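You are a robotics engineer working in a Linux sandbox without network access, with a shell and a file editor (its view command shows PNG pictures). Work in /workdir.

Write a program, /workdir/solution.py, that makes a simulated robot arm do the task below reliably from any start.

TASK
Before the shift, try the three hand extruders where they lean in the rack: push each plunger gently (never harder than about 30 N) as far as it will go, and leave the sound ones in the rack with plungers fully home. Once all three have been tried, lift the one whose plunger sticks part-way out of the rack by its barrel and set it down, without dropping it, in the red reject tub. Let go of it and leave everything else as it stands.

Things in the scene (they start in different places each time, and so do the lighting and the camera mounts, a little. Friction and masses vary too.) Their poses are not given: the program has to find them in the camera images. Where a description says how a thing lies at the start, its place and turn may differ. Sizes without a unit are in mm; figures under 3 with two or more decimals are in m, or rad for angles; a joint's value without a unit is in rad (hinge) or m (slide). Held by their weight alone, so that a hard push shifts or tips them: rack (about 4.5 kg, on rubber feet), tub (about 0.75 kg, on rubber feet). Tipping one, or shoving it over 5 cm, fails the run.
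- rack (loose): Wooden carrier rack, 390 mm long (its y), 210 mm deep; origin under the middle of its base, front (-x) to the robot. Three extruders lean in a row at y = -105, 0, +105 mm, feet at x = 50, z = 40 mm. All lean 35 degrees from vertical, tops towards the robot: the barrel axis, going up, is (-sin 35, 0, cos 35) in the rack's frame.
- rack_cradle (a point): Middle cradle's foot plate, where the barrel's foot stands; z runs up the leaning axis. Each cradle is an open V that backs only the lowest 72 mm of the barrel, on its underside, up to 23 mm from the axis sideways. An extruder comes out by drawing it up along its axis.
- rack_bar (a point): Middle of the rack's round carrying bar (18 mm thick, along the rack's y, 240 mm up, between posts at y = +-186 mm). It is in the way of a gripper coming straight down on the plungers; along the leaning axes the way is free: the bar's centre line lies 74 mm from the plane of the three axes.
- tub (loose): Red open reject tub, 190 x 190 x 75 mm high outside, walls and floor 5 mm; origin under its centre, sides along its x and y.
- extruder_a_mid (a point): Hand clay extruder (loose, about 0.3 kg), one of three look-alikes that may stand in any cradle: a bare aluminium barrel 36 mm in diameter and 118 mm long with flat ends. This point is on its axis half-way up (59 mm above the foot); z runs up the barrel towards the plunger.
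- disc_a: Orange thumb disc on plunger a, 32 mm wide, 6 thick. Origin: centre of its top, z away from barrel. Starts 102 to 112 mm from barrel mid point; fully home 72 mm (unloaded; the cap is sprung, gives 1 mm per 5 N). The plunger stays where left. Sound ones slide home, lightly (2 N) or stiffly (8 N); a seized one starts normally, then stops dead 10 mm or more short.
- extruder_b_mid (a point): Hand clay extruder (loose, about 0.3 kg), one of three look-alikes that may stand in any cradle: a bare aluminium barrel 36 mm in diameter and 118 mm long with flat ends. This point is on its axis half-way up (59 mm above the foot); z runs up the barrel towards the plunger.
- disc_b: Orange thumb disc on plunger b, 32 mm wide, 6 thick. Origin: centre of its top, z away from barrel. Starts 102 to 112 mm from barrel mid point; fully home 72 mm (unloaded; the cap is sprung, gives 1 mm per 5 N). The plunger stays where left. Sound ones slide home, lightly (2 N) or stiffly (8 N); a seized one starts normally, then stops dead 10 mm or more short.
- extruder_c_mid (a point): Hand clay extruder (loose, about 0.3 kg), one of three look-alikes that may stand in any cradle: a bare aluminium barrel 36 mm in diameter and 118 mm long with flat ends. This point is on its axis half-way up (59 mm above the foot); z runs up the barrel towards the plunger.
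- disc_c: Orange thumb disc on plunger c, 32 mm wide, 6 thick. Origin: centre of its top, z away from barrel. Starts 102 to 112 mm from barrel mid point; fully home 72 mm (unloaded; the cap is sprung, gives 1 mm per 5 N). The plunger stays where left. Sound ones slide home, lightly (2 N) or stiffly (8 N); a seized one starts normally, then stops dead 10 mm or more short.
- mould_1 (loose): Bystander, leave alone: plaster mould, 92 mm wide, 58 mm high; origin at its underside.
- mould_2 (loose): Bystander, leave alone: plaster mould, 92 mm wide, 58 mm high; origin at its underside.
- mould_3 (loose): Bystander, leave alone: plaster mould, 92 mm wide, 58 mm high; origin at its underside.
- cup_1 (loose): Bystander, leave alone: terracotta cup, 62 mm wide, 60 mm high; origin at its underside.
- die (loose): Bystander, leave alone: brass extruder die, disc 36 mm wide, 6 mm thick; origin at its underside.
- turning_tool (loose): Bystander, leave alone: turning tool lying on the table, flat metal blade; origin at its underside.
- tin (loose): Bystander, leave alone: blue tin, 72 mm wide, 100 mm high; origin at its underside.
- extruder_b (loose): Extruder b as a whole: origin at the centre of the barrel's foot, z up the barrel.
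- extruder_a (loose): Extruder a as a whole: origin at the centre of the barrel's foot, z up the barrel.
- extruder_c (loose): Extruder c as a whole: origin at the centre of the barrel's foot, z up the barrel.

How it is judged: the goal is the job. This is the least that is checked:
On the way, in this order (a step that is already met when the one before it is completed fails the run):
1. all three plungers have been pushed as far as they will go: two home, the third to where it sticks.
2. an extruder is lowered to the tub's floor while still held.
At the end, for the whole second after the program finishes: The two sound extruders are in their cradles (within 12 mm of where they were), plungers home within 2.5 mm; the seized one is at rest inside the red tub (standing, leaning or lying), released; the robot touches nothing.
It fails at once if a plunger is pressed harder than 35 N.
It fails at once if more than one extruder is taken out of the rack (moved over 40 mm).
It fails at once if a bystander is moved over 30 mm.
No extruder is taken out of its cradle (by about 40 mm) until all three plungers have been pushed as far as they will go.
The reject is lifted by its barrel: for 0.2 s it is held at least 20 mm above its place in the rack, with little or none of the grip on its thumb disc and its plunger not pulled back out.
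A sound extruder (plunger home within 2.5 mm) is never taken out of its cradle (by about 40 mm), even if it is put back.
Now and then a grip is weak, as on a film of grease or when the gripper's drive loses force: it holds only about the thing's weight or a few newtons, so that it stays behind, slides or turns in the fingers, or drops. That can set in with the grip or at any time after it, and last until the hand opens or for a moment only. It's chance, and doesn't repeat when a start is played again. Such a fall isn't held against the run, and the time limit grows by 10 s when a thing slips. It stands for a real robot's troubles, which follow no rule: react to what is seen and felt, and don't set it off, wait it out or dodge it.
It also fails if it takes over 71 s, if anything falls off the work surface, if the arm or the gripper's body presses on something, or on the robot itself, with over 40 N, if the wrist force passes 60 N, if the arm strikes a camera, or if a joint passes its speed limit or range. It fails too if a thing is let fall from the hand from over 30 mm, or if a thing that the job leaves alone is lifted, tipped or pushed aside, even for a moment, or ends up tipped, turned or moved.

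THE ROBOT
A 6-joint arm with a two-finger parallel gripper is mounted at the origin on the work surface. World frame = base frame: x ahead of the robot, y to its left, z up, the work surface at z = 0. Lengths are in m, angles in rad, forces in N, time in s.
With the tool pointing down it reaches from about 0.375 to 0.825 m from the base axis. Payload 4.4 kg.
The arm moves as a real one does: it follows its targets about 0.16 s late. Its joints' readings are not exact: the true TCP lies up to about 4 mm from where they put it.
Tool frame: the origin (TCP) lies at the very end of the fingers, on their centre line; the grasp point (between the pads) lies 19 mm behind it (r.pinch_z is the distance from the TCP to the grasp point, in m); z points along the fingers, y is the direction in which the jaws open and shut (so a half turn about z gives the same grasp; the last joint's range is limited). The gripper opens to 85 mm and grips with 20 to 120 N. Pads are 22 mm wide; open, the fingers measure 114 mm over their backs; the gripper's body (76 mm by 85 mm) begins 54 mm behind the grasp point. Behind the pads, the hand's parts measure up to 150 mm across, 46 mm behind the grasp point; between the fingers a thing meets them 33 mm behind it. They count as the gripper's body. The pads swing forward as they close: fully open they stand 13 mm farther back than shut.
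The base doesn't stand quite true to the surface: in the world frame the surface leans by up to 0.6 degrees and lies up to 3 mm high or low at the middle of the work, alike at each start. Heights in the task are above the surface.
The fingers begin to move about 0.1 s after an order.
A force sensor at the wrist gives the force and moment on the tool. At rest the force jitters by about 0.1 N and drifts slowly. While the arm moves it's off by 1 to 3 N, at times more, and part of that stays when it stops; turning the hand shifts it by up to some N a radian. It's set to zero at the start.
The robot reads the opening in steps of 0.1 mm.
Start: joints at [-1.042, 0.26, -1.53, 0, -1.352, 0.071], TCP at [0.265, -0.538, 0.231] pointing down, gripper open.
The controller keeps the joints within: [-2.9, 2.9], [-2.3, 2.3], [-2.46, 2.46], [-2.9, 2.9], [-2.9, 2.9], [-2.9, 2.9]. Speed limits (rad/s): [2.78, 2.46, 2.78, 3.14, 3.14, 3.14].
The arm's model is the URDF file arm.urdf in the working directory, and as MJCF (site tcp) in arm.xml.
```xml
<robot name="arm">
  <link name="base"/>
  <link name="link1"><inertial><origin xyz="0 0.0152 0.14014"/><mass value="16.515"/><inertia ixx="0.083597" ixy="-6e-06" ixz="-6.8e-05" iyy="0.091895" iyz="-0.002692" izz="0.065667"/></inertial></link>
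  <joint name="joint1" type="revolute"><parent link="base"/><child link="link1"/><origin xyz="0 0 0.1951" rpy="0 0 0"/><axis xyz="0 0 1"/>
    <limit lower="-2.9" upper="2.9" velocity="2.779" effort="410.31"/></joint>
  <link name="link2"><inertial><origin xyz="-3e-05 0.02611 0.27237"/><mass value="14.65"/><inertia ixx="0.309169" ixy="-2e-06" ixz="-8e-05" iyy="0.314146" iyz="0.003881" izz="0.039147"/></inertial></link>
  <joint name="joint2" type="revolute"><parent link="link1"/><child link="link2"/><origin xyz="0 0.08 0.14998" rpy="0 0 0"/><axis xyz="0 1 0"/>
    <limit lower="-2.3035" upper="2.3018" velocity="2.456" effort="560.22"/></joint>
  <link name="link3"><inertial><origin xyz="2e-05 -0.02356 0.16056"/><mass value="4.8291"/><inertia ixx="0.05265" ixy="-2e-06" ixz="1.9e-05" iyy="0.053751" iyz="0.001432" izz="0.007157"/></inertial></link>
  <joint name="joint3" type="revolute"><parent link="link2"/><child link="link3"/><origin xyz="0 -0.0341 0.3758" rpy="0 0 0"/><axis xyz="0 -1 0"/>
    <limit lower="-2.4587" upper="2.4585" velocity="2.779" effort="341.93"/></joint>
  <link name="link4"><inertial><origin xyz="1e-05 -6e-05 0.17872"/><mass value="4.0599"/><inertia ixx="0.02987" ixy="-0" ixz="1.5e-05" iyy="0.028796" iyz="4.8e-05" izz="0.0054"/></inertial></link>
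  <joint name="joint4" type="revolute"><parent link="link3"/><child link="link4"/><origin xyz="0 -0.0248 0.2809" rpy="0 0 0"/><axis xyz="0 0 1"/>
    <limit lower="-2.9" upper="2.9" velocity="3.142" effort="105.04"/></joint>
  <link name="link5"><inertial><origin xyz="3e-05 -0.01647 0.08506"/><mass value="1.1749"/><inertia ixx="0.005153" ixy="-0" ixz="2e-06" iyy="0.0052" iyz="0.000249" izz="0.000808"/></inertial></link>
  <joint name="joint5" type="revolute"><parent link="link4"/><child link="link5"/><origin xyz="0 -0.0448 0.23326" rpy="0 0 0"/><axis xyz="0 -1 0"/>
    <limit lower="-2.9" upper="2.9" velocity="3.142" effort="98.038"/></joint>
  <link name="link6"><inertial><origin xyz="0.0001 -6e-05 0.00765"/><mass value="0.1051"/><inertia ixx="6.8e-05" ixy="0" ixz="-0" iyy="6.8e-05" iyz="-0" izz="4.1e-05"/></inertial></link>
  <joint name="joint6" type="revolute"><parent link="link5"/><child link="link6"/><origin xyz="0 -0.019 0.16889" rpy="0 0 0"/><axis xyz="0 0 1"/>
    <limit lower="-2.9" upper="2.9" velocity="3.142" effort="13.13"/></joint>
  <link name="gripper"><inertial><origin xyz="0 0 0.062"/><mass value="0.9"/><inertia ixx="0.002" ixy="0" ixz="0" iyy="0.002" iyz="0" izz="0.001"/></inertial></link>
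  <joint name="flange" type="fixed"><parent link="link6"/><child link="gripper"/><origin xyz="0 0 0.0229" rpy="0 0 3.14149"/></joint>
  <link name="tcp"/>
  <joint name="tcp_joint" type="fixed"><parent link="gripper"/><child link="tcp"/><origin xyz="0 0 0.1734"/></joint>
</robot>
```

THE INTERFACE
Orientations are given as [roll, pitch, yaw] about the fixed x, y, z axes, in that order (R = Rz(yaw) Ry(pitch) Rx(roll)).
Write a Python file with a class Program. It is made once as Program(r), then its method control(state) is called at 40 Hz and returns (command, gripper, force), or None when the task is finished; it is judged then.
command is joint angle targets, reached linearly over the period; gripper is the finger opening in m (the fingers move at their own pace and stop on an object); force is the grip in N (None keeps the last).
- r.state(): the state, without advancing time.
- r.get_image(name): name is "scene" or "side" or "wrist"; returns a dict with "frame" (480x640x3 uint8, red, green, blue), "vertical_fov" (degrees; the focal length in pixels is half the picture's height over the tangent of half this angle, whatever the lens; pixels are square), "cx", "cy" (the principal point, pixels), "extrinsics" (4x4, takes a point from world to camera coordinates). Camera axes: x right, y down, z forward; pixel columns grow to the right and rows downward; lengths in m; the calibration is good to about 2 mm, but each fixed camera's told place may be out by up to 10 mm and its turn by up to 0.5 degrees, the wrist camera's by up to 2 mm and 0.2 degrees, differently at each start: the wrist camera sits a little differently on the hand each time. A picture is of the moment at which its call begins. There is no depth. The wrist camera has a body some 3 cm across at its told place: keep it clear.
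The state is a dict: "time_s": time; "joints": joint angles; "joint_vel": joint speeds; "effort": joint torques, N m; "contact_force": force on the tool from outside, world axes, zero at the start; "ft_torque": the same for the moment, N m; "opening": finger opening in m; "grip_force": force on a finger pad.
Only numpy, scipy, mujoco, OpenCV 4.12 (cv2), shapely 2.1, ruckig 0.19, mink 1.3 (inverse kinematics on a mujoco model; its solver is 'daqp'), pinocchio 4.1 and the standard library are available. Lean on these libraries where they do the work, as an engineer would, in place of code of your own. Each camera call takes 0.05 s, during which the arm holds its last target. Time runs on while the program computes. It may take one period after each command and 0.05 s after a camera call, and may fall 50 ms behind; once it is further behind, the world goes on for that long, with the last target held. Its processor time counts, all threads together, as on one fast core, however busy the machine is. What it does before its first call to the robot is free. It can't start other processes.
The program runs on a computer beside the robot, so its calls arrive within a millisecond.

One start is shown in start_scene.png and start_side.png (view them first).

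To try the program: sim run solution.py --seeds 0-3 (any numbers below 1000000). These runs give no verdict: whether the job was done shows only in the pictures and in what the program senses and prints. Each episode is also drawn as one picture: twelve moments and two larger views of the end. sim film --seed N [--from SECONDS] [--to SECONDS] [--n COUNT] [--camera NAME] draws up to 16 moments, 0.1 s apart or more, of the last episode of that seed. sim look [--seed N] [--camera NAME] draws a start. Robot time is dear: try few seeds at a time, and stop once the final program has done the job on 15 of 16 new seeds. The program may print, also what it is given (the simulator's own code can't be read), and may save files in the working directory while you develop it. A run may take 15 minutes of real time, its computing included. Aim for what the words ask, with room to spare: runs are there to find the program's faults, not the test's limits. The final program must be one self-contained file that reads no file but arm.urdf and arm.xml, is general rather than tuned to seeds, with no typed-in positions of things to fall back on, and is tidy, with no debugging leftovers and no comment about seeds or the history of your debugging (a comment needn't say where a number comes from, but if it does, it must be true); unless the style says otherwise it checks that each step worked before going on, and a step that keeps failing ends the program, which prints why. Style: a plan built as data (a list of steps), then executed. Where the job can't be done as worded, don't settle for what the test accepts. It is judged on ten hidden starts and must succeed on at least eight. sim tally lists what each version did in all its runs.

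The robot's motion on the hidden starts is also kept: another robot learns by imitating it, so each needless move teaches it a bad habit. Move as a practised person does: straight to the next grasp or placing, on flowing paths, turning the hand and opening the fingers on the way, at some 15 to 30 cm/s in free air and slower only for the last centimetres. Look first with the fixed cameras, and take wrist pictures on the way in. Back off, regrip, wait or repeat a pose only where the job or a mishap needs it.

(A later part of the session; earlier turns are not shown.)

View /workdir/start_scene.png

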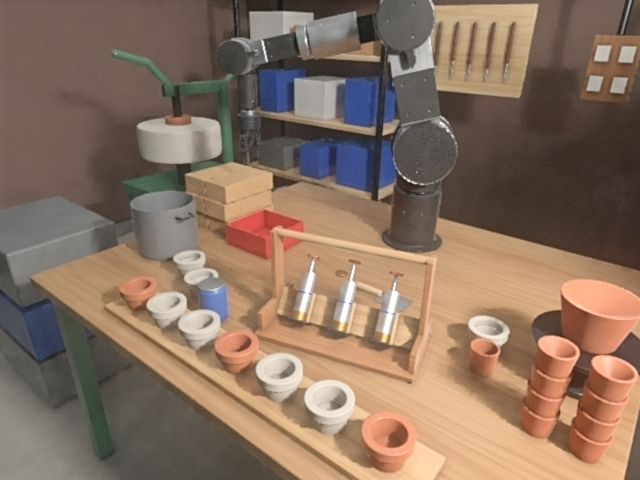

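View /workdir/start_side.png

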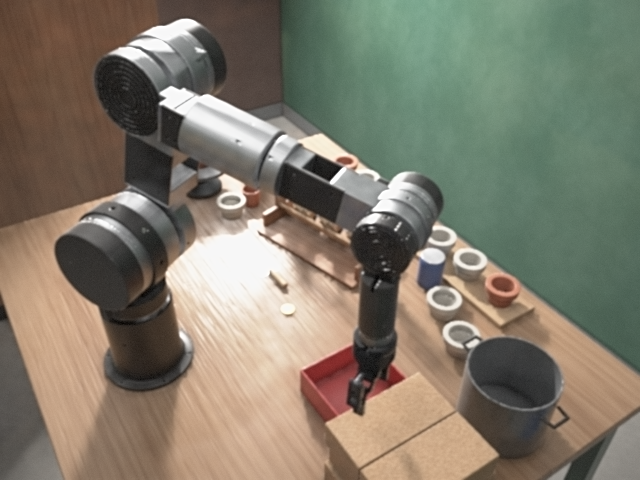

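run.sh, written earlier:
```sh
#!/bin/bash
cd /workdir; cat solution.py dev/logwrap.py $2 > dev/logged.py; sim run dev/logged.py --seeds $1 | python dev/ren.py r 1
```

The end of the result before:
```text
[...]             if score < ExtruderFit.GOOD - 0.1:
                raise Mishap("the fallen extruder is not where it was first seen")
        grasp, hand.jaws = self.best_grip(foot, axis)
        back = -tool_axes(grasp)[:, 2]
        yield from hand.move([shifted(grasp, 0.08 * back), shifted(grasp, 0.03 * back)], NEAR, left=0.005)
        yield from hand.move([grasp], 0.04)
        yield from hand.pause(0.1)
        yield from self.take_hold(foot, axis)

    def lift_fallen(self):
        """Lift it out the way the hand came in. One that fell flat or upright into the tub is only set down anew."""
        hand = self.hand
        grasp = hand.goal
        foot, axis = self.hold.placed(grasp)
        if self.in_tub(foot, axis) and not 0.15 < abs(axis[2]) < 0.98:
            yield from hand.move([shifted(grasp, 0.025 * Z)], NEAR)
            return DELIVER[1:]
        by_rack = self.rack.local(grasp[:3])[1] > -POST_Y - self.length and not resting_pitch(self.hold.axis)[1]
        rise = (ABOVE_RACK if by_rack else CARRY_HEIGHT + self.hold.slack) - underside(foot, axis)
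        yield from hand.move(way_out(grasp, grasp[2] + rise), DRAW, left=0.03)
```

```bash
cd /workdir && cat >> dev/logwrap.py <<'E'
def _mark(n):
    f=getattr(_P,n)
    def g(s,*a):
        s.step=n; return (yield from f(s,*a))
    setattr(Program,n,g)
Program.step=None
for _n in 'survey try_plunger single_out grip_in_rack draw_out carry lower set_down let_go check_tub stand_off take_stock put_back look_in_cradle find_fallen grip_fallen lift_fallen'.split(): _mark(_n)
E
dev/run.sh 61,66,68,90 dev/slide.py
```

```text
seed 61: ran (19.93 s, 0.13 s of it while the program computed)
  peaks (forces smoothed over 0.04 s; joint_speed as a share of its limit): {'wrist_N': 20.95, 'joint_speed': 0.36}
  printed:
    The plungers stop [-0.1  0.1 12.8] mm short of home.
    inject at +0.63 for 3
    Done: the extruder from cradle 3 is in the tub.
seed 66: ran (20.64 s, 0.14 s of it while the program computed)
  peaks (forces smoothed over 0.04 s; joint_speed as a share of its limit): {'wrist_N': 21.87, 'joint_speed': 0.35}
  printed:
    The plungers stop [ 0.1 -0.1 12.5] mm short of home.
    inject at +0.76 for 2
    Done: the extruder from cradle 3 is in the tub.
seed 68: ran (19.38 s, 0.13 s of it while the program computed)
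  peaks (forces smoothed over 0.04 s; joint_speed as a share of its limit): {'wrist_N': 25.89, 'joint_speed': 0.42}
  printed:
    The plungers stop [ 0.6 -0.6 12.2] mm short of home.
    inject at +2.20 for 2
    Done: the extruder from cradle 3 is in the tub.
seed 90: ran (20.47 s, 0.15 s of it while the program computed)
  peaks (forces smoothed over 0.04 s; joint_speed as a share of its limit): {'wrist_N': 21.43, 'joint_speed': 0.42}
  printed:
    The plungers stop [11.5 -0.5  0.5] mm short of home.
    inject at +1.01 for 1
    Done: the extruder from cradle 1 is in the tub.
seed 61 drawn, picture: /workdir/pics/film_108_61.png
seed 66 drawn, picture: /workdir/pics/film_108_66.png
seed 68 drawn, picture: /workdir/pics/film_108_68.png
seed 90 drawn, picture: /workdir/pics/film_108_90.png
4 run
```

```bash
cd /workdir && cat > dev/turn.py <<'E'

_P2=Program
class Program(_P2):
    """dev only: flutter the jaws while the hand is tilted so that the barrel swings towards the vertical"""
    def hook(s,st,c):
        if s.step=='draw_out' and not hasattr(s,'_t0'): s._t0=st['time_s']+.4;s._n=0
        if hasattr(s,'_t0') and s._t0<st['time_s'] and s._n<12:
            s._n+=1
            if s._n in(1,2,3,4,9,10,11): return c[0],.0365,c[2]
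        return c
E
dev/run.sh 61,90,91 dev/turn.py
```

```text
seed 61: ran (41.55 s, 1.52 s of it while the program computed)
  peaks (forces smoothed over 0.04 s; joint_speed as a share of its limit): {'wrist_N': 21.9, 'joint_speed': 0.4}
  printed:
    The plungers stop [-0.   0.  12.7] mm short of home.
    13.4 s, carry: the extruder slipped from the fingers
    Done: the extruder from cradle 3 is in the tub.
seed 90: ran (40.93 s, 1.33 s of it while the program computed)
  peaks (forces smoothed over 0.04 s; joint_speed as a share of its limit): {'wrist_N': 21.53, 'joint_speed': 0.4}
  printed:
    The plungers stop [11.2 -0.5  0.5] mm short of home.
    14.2 s, carry: the extruder slipped from the fingers
    Done: the extruder from cradle 1 is in the tub.
seed 91: ran (44.06 s, 1.66 s of it while the program computed)
  peaks (forces smoothed over 0.04 s; joint_speed as a share of its limit): {'wrist_N': 27.31, 'joint_speed': 0.49}
  printed:
    The plungers stop [12.6  0.4 -0.4] mm short of home.
    15.7 s, carry: the extruder slipped from the fingers
    Done: the extruder from cradle 1 is in the tub.
seed 61 drawn, picture: /workdir/pics/film_111_61.png
seed 90 drawn, picture: /workdir/pics/film_111_90.png
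seed 91 drawn, picture: /workdir/pics/film_111_91.png
3 run
```

View /workdir/pics/film_111_91.png

```bash
cd /workdir && python - <<'E'
import pickle,cv2,numpy as np
rows=[]
for s in (61,90,91):
    d=pickle.load(open(f'data/r_{s}.pkl','rb'));L=d['log']
    print(s,[(L[i][2],round(L[i][0]['time_s'],1)) for i in range(1,len(L)) if L[i][2]!=L[i-1][2]])
    p=[x for x in d['pics'] if x[0]=='wrist'][-3:]
    rows.append(np.hstack([x[1]['frame'] for x in p]))
cv2.imwrite('pics/a.png',cv2.resize(np.vstack(rows),None,fx=.7,fy=.7,interpolation=cv2.INTER_AREA)[:,:,::-1])
E
sim tally | tail -6
```

View /workdir/pics/a.png

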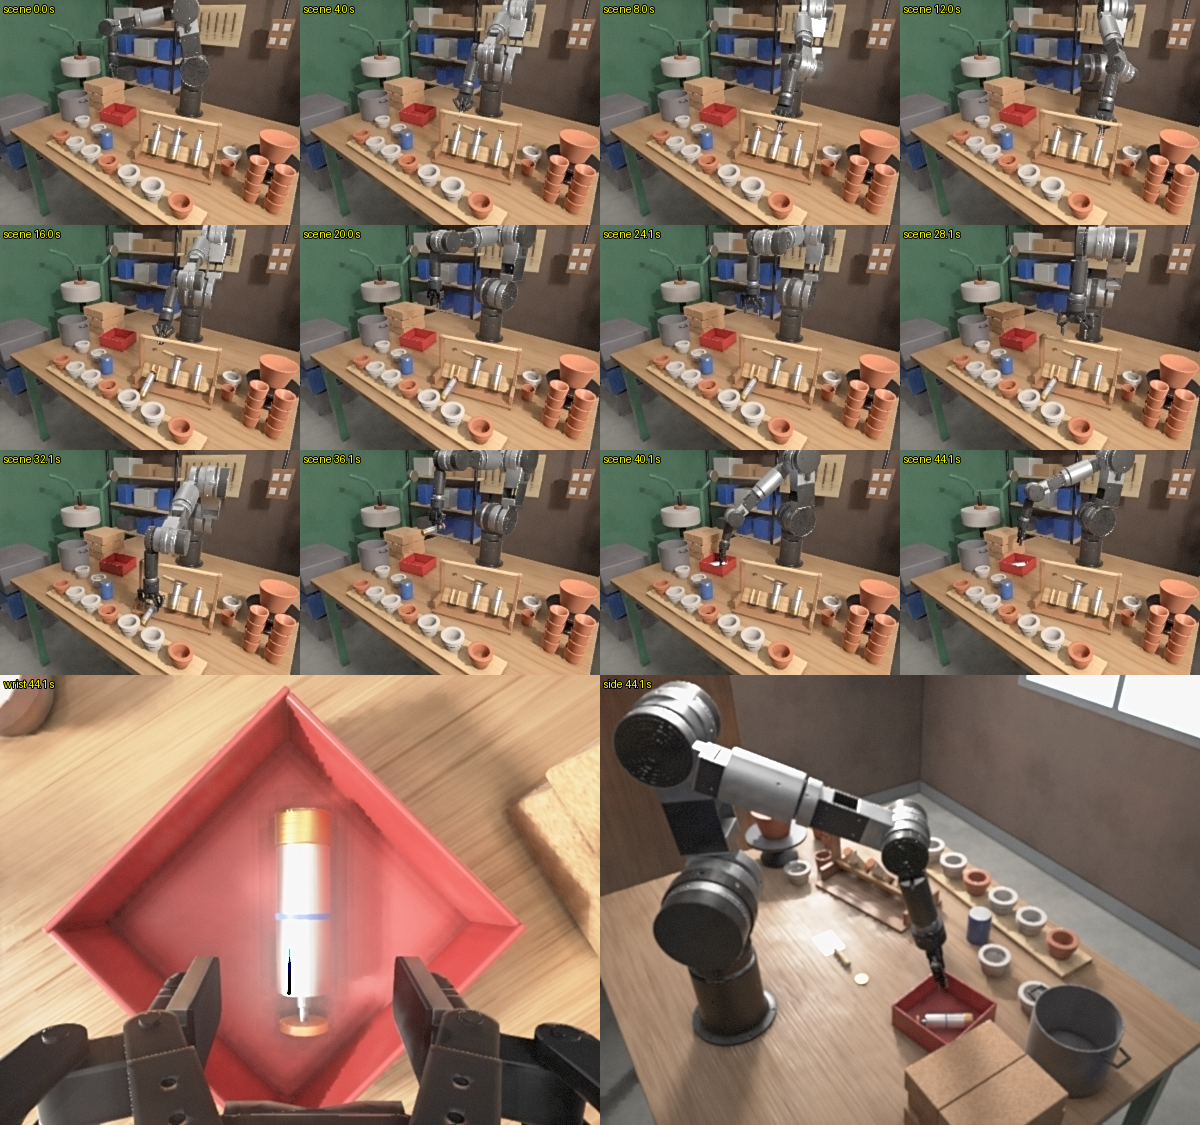

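```text
61 [('try_plunger', 0.0), ('single_out', 11.2), ('grip_in_rack', 11.2), ('draw_out', 12.8), ('carry', 13.3), ('take_stock', 13.4), ('stand_off', 13.8), ('look_in_cradle', 14.8), ('find_fallen', 14.9), ('grip_fallen', 25.3), ('lift_fallen', 30.5), ('carry', 32.2), ('lower', 34.8), ('set_down', 37.1), ('let_go', 38.7), ('check_tub', 40.0)]
90 [('try_plunger', 0.0), ('single_out', 11.1), ('grip_in_rack', 11.2), ('draw_out', 13.5), ('carry', 14.0), ('take_stock', 14.2), ('stand_off', 14.5), ('look_in_cradle', 15.6), ('find_fallen', 15.6), ('grip_fallen', 25.4), ('lift_fallen', 30.4), ('carry', 32.1), ('lower', 34.2), ('set_down', 36.5), ('let_go', 38.0), ('check_tub', 39.4)]
91 [('try_plunger', 0.0), ('single_out', 12.7), ('grip_in_rack', 12.7), ('draw_out', 15.0), ('carry', 15.6), ('take_stock', 15.7), ('stand_off', 16.0), ('look_in_cradle', 17.1), ('find_fallen', 17.1), ('grip_fallen', 27.6), ('lift_fallen', 32.7), ('carry', 34.4), ('lower', 36.8), ('set_down', 39.1), ('let_go', 41.1), ('check_tub', 42.5)]
version 13, dev/logged.py: 6 runs, on seeds 80,83-86,88; peak wrist force 68 N, highest fall 64 mm, largest shift of a thing to be left alone 0 mm
version 14, dev/logged.py: 3 runs, on seeds 83-84,87; peak wrist force 32 N, highest fall 22 mm, largest shift of a thing to be left alone 4 mm
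version 15, dev/logged.py: 2 runs, on seeds 83-84; peak wrist force 24 N, highest fall 59 mm, largest shift of a thing to be left alone 0 mm
version 16, dev/logged.py: 4 runs, on seeds 61,66,68,90; peak wrist force 26 N, highest fall 6 mm, largest shift of a thing to be left alone 0 mm
version 17, dev/logged.py: 3 runs, on seeds 61,90-91; peak wrist force 27 N, highest fall 68 mm, largest shift of a thing to be left alone 3 mm
The program as it stands hasn't run.
```

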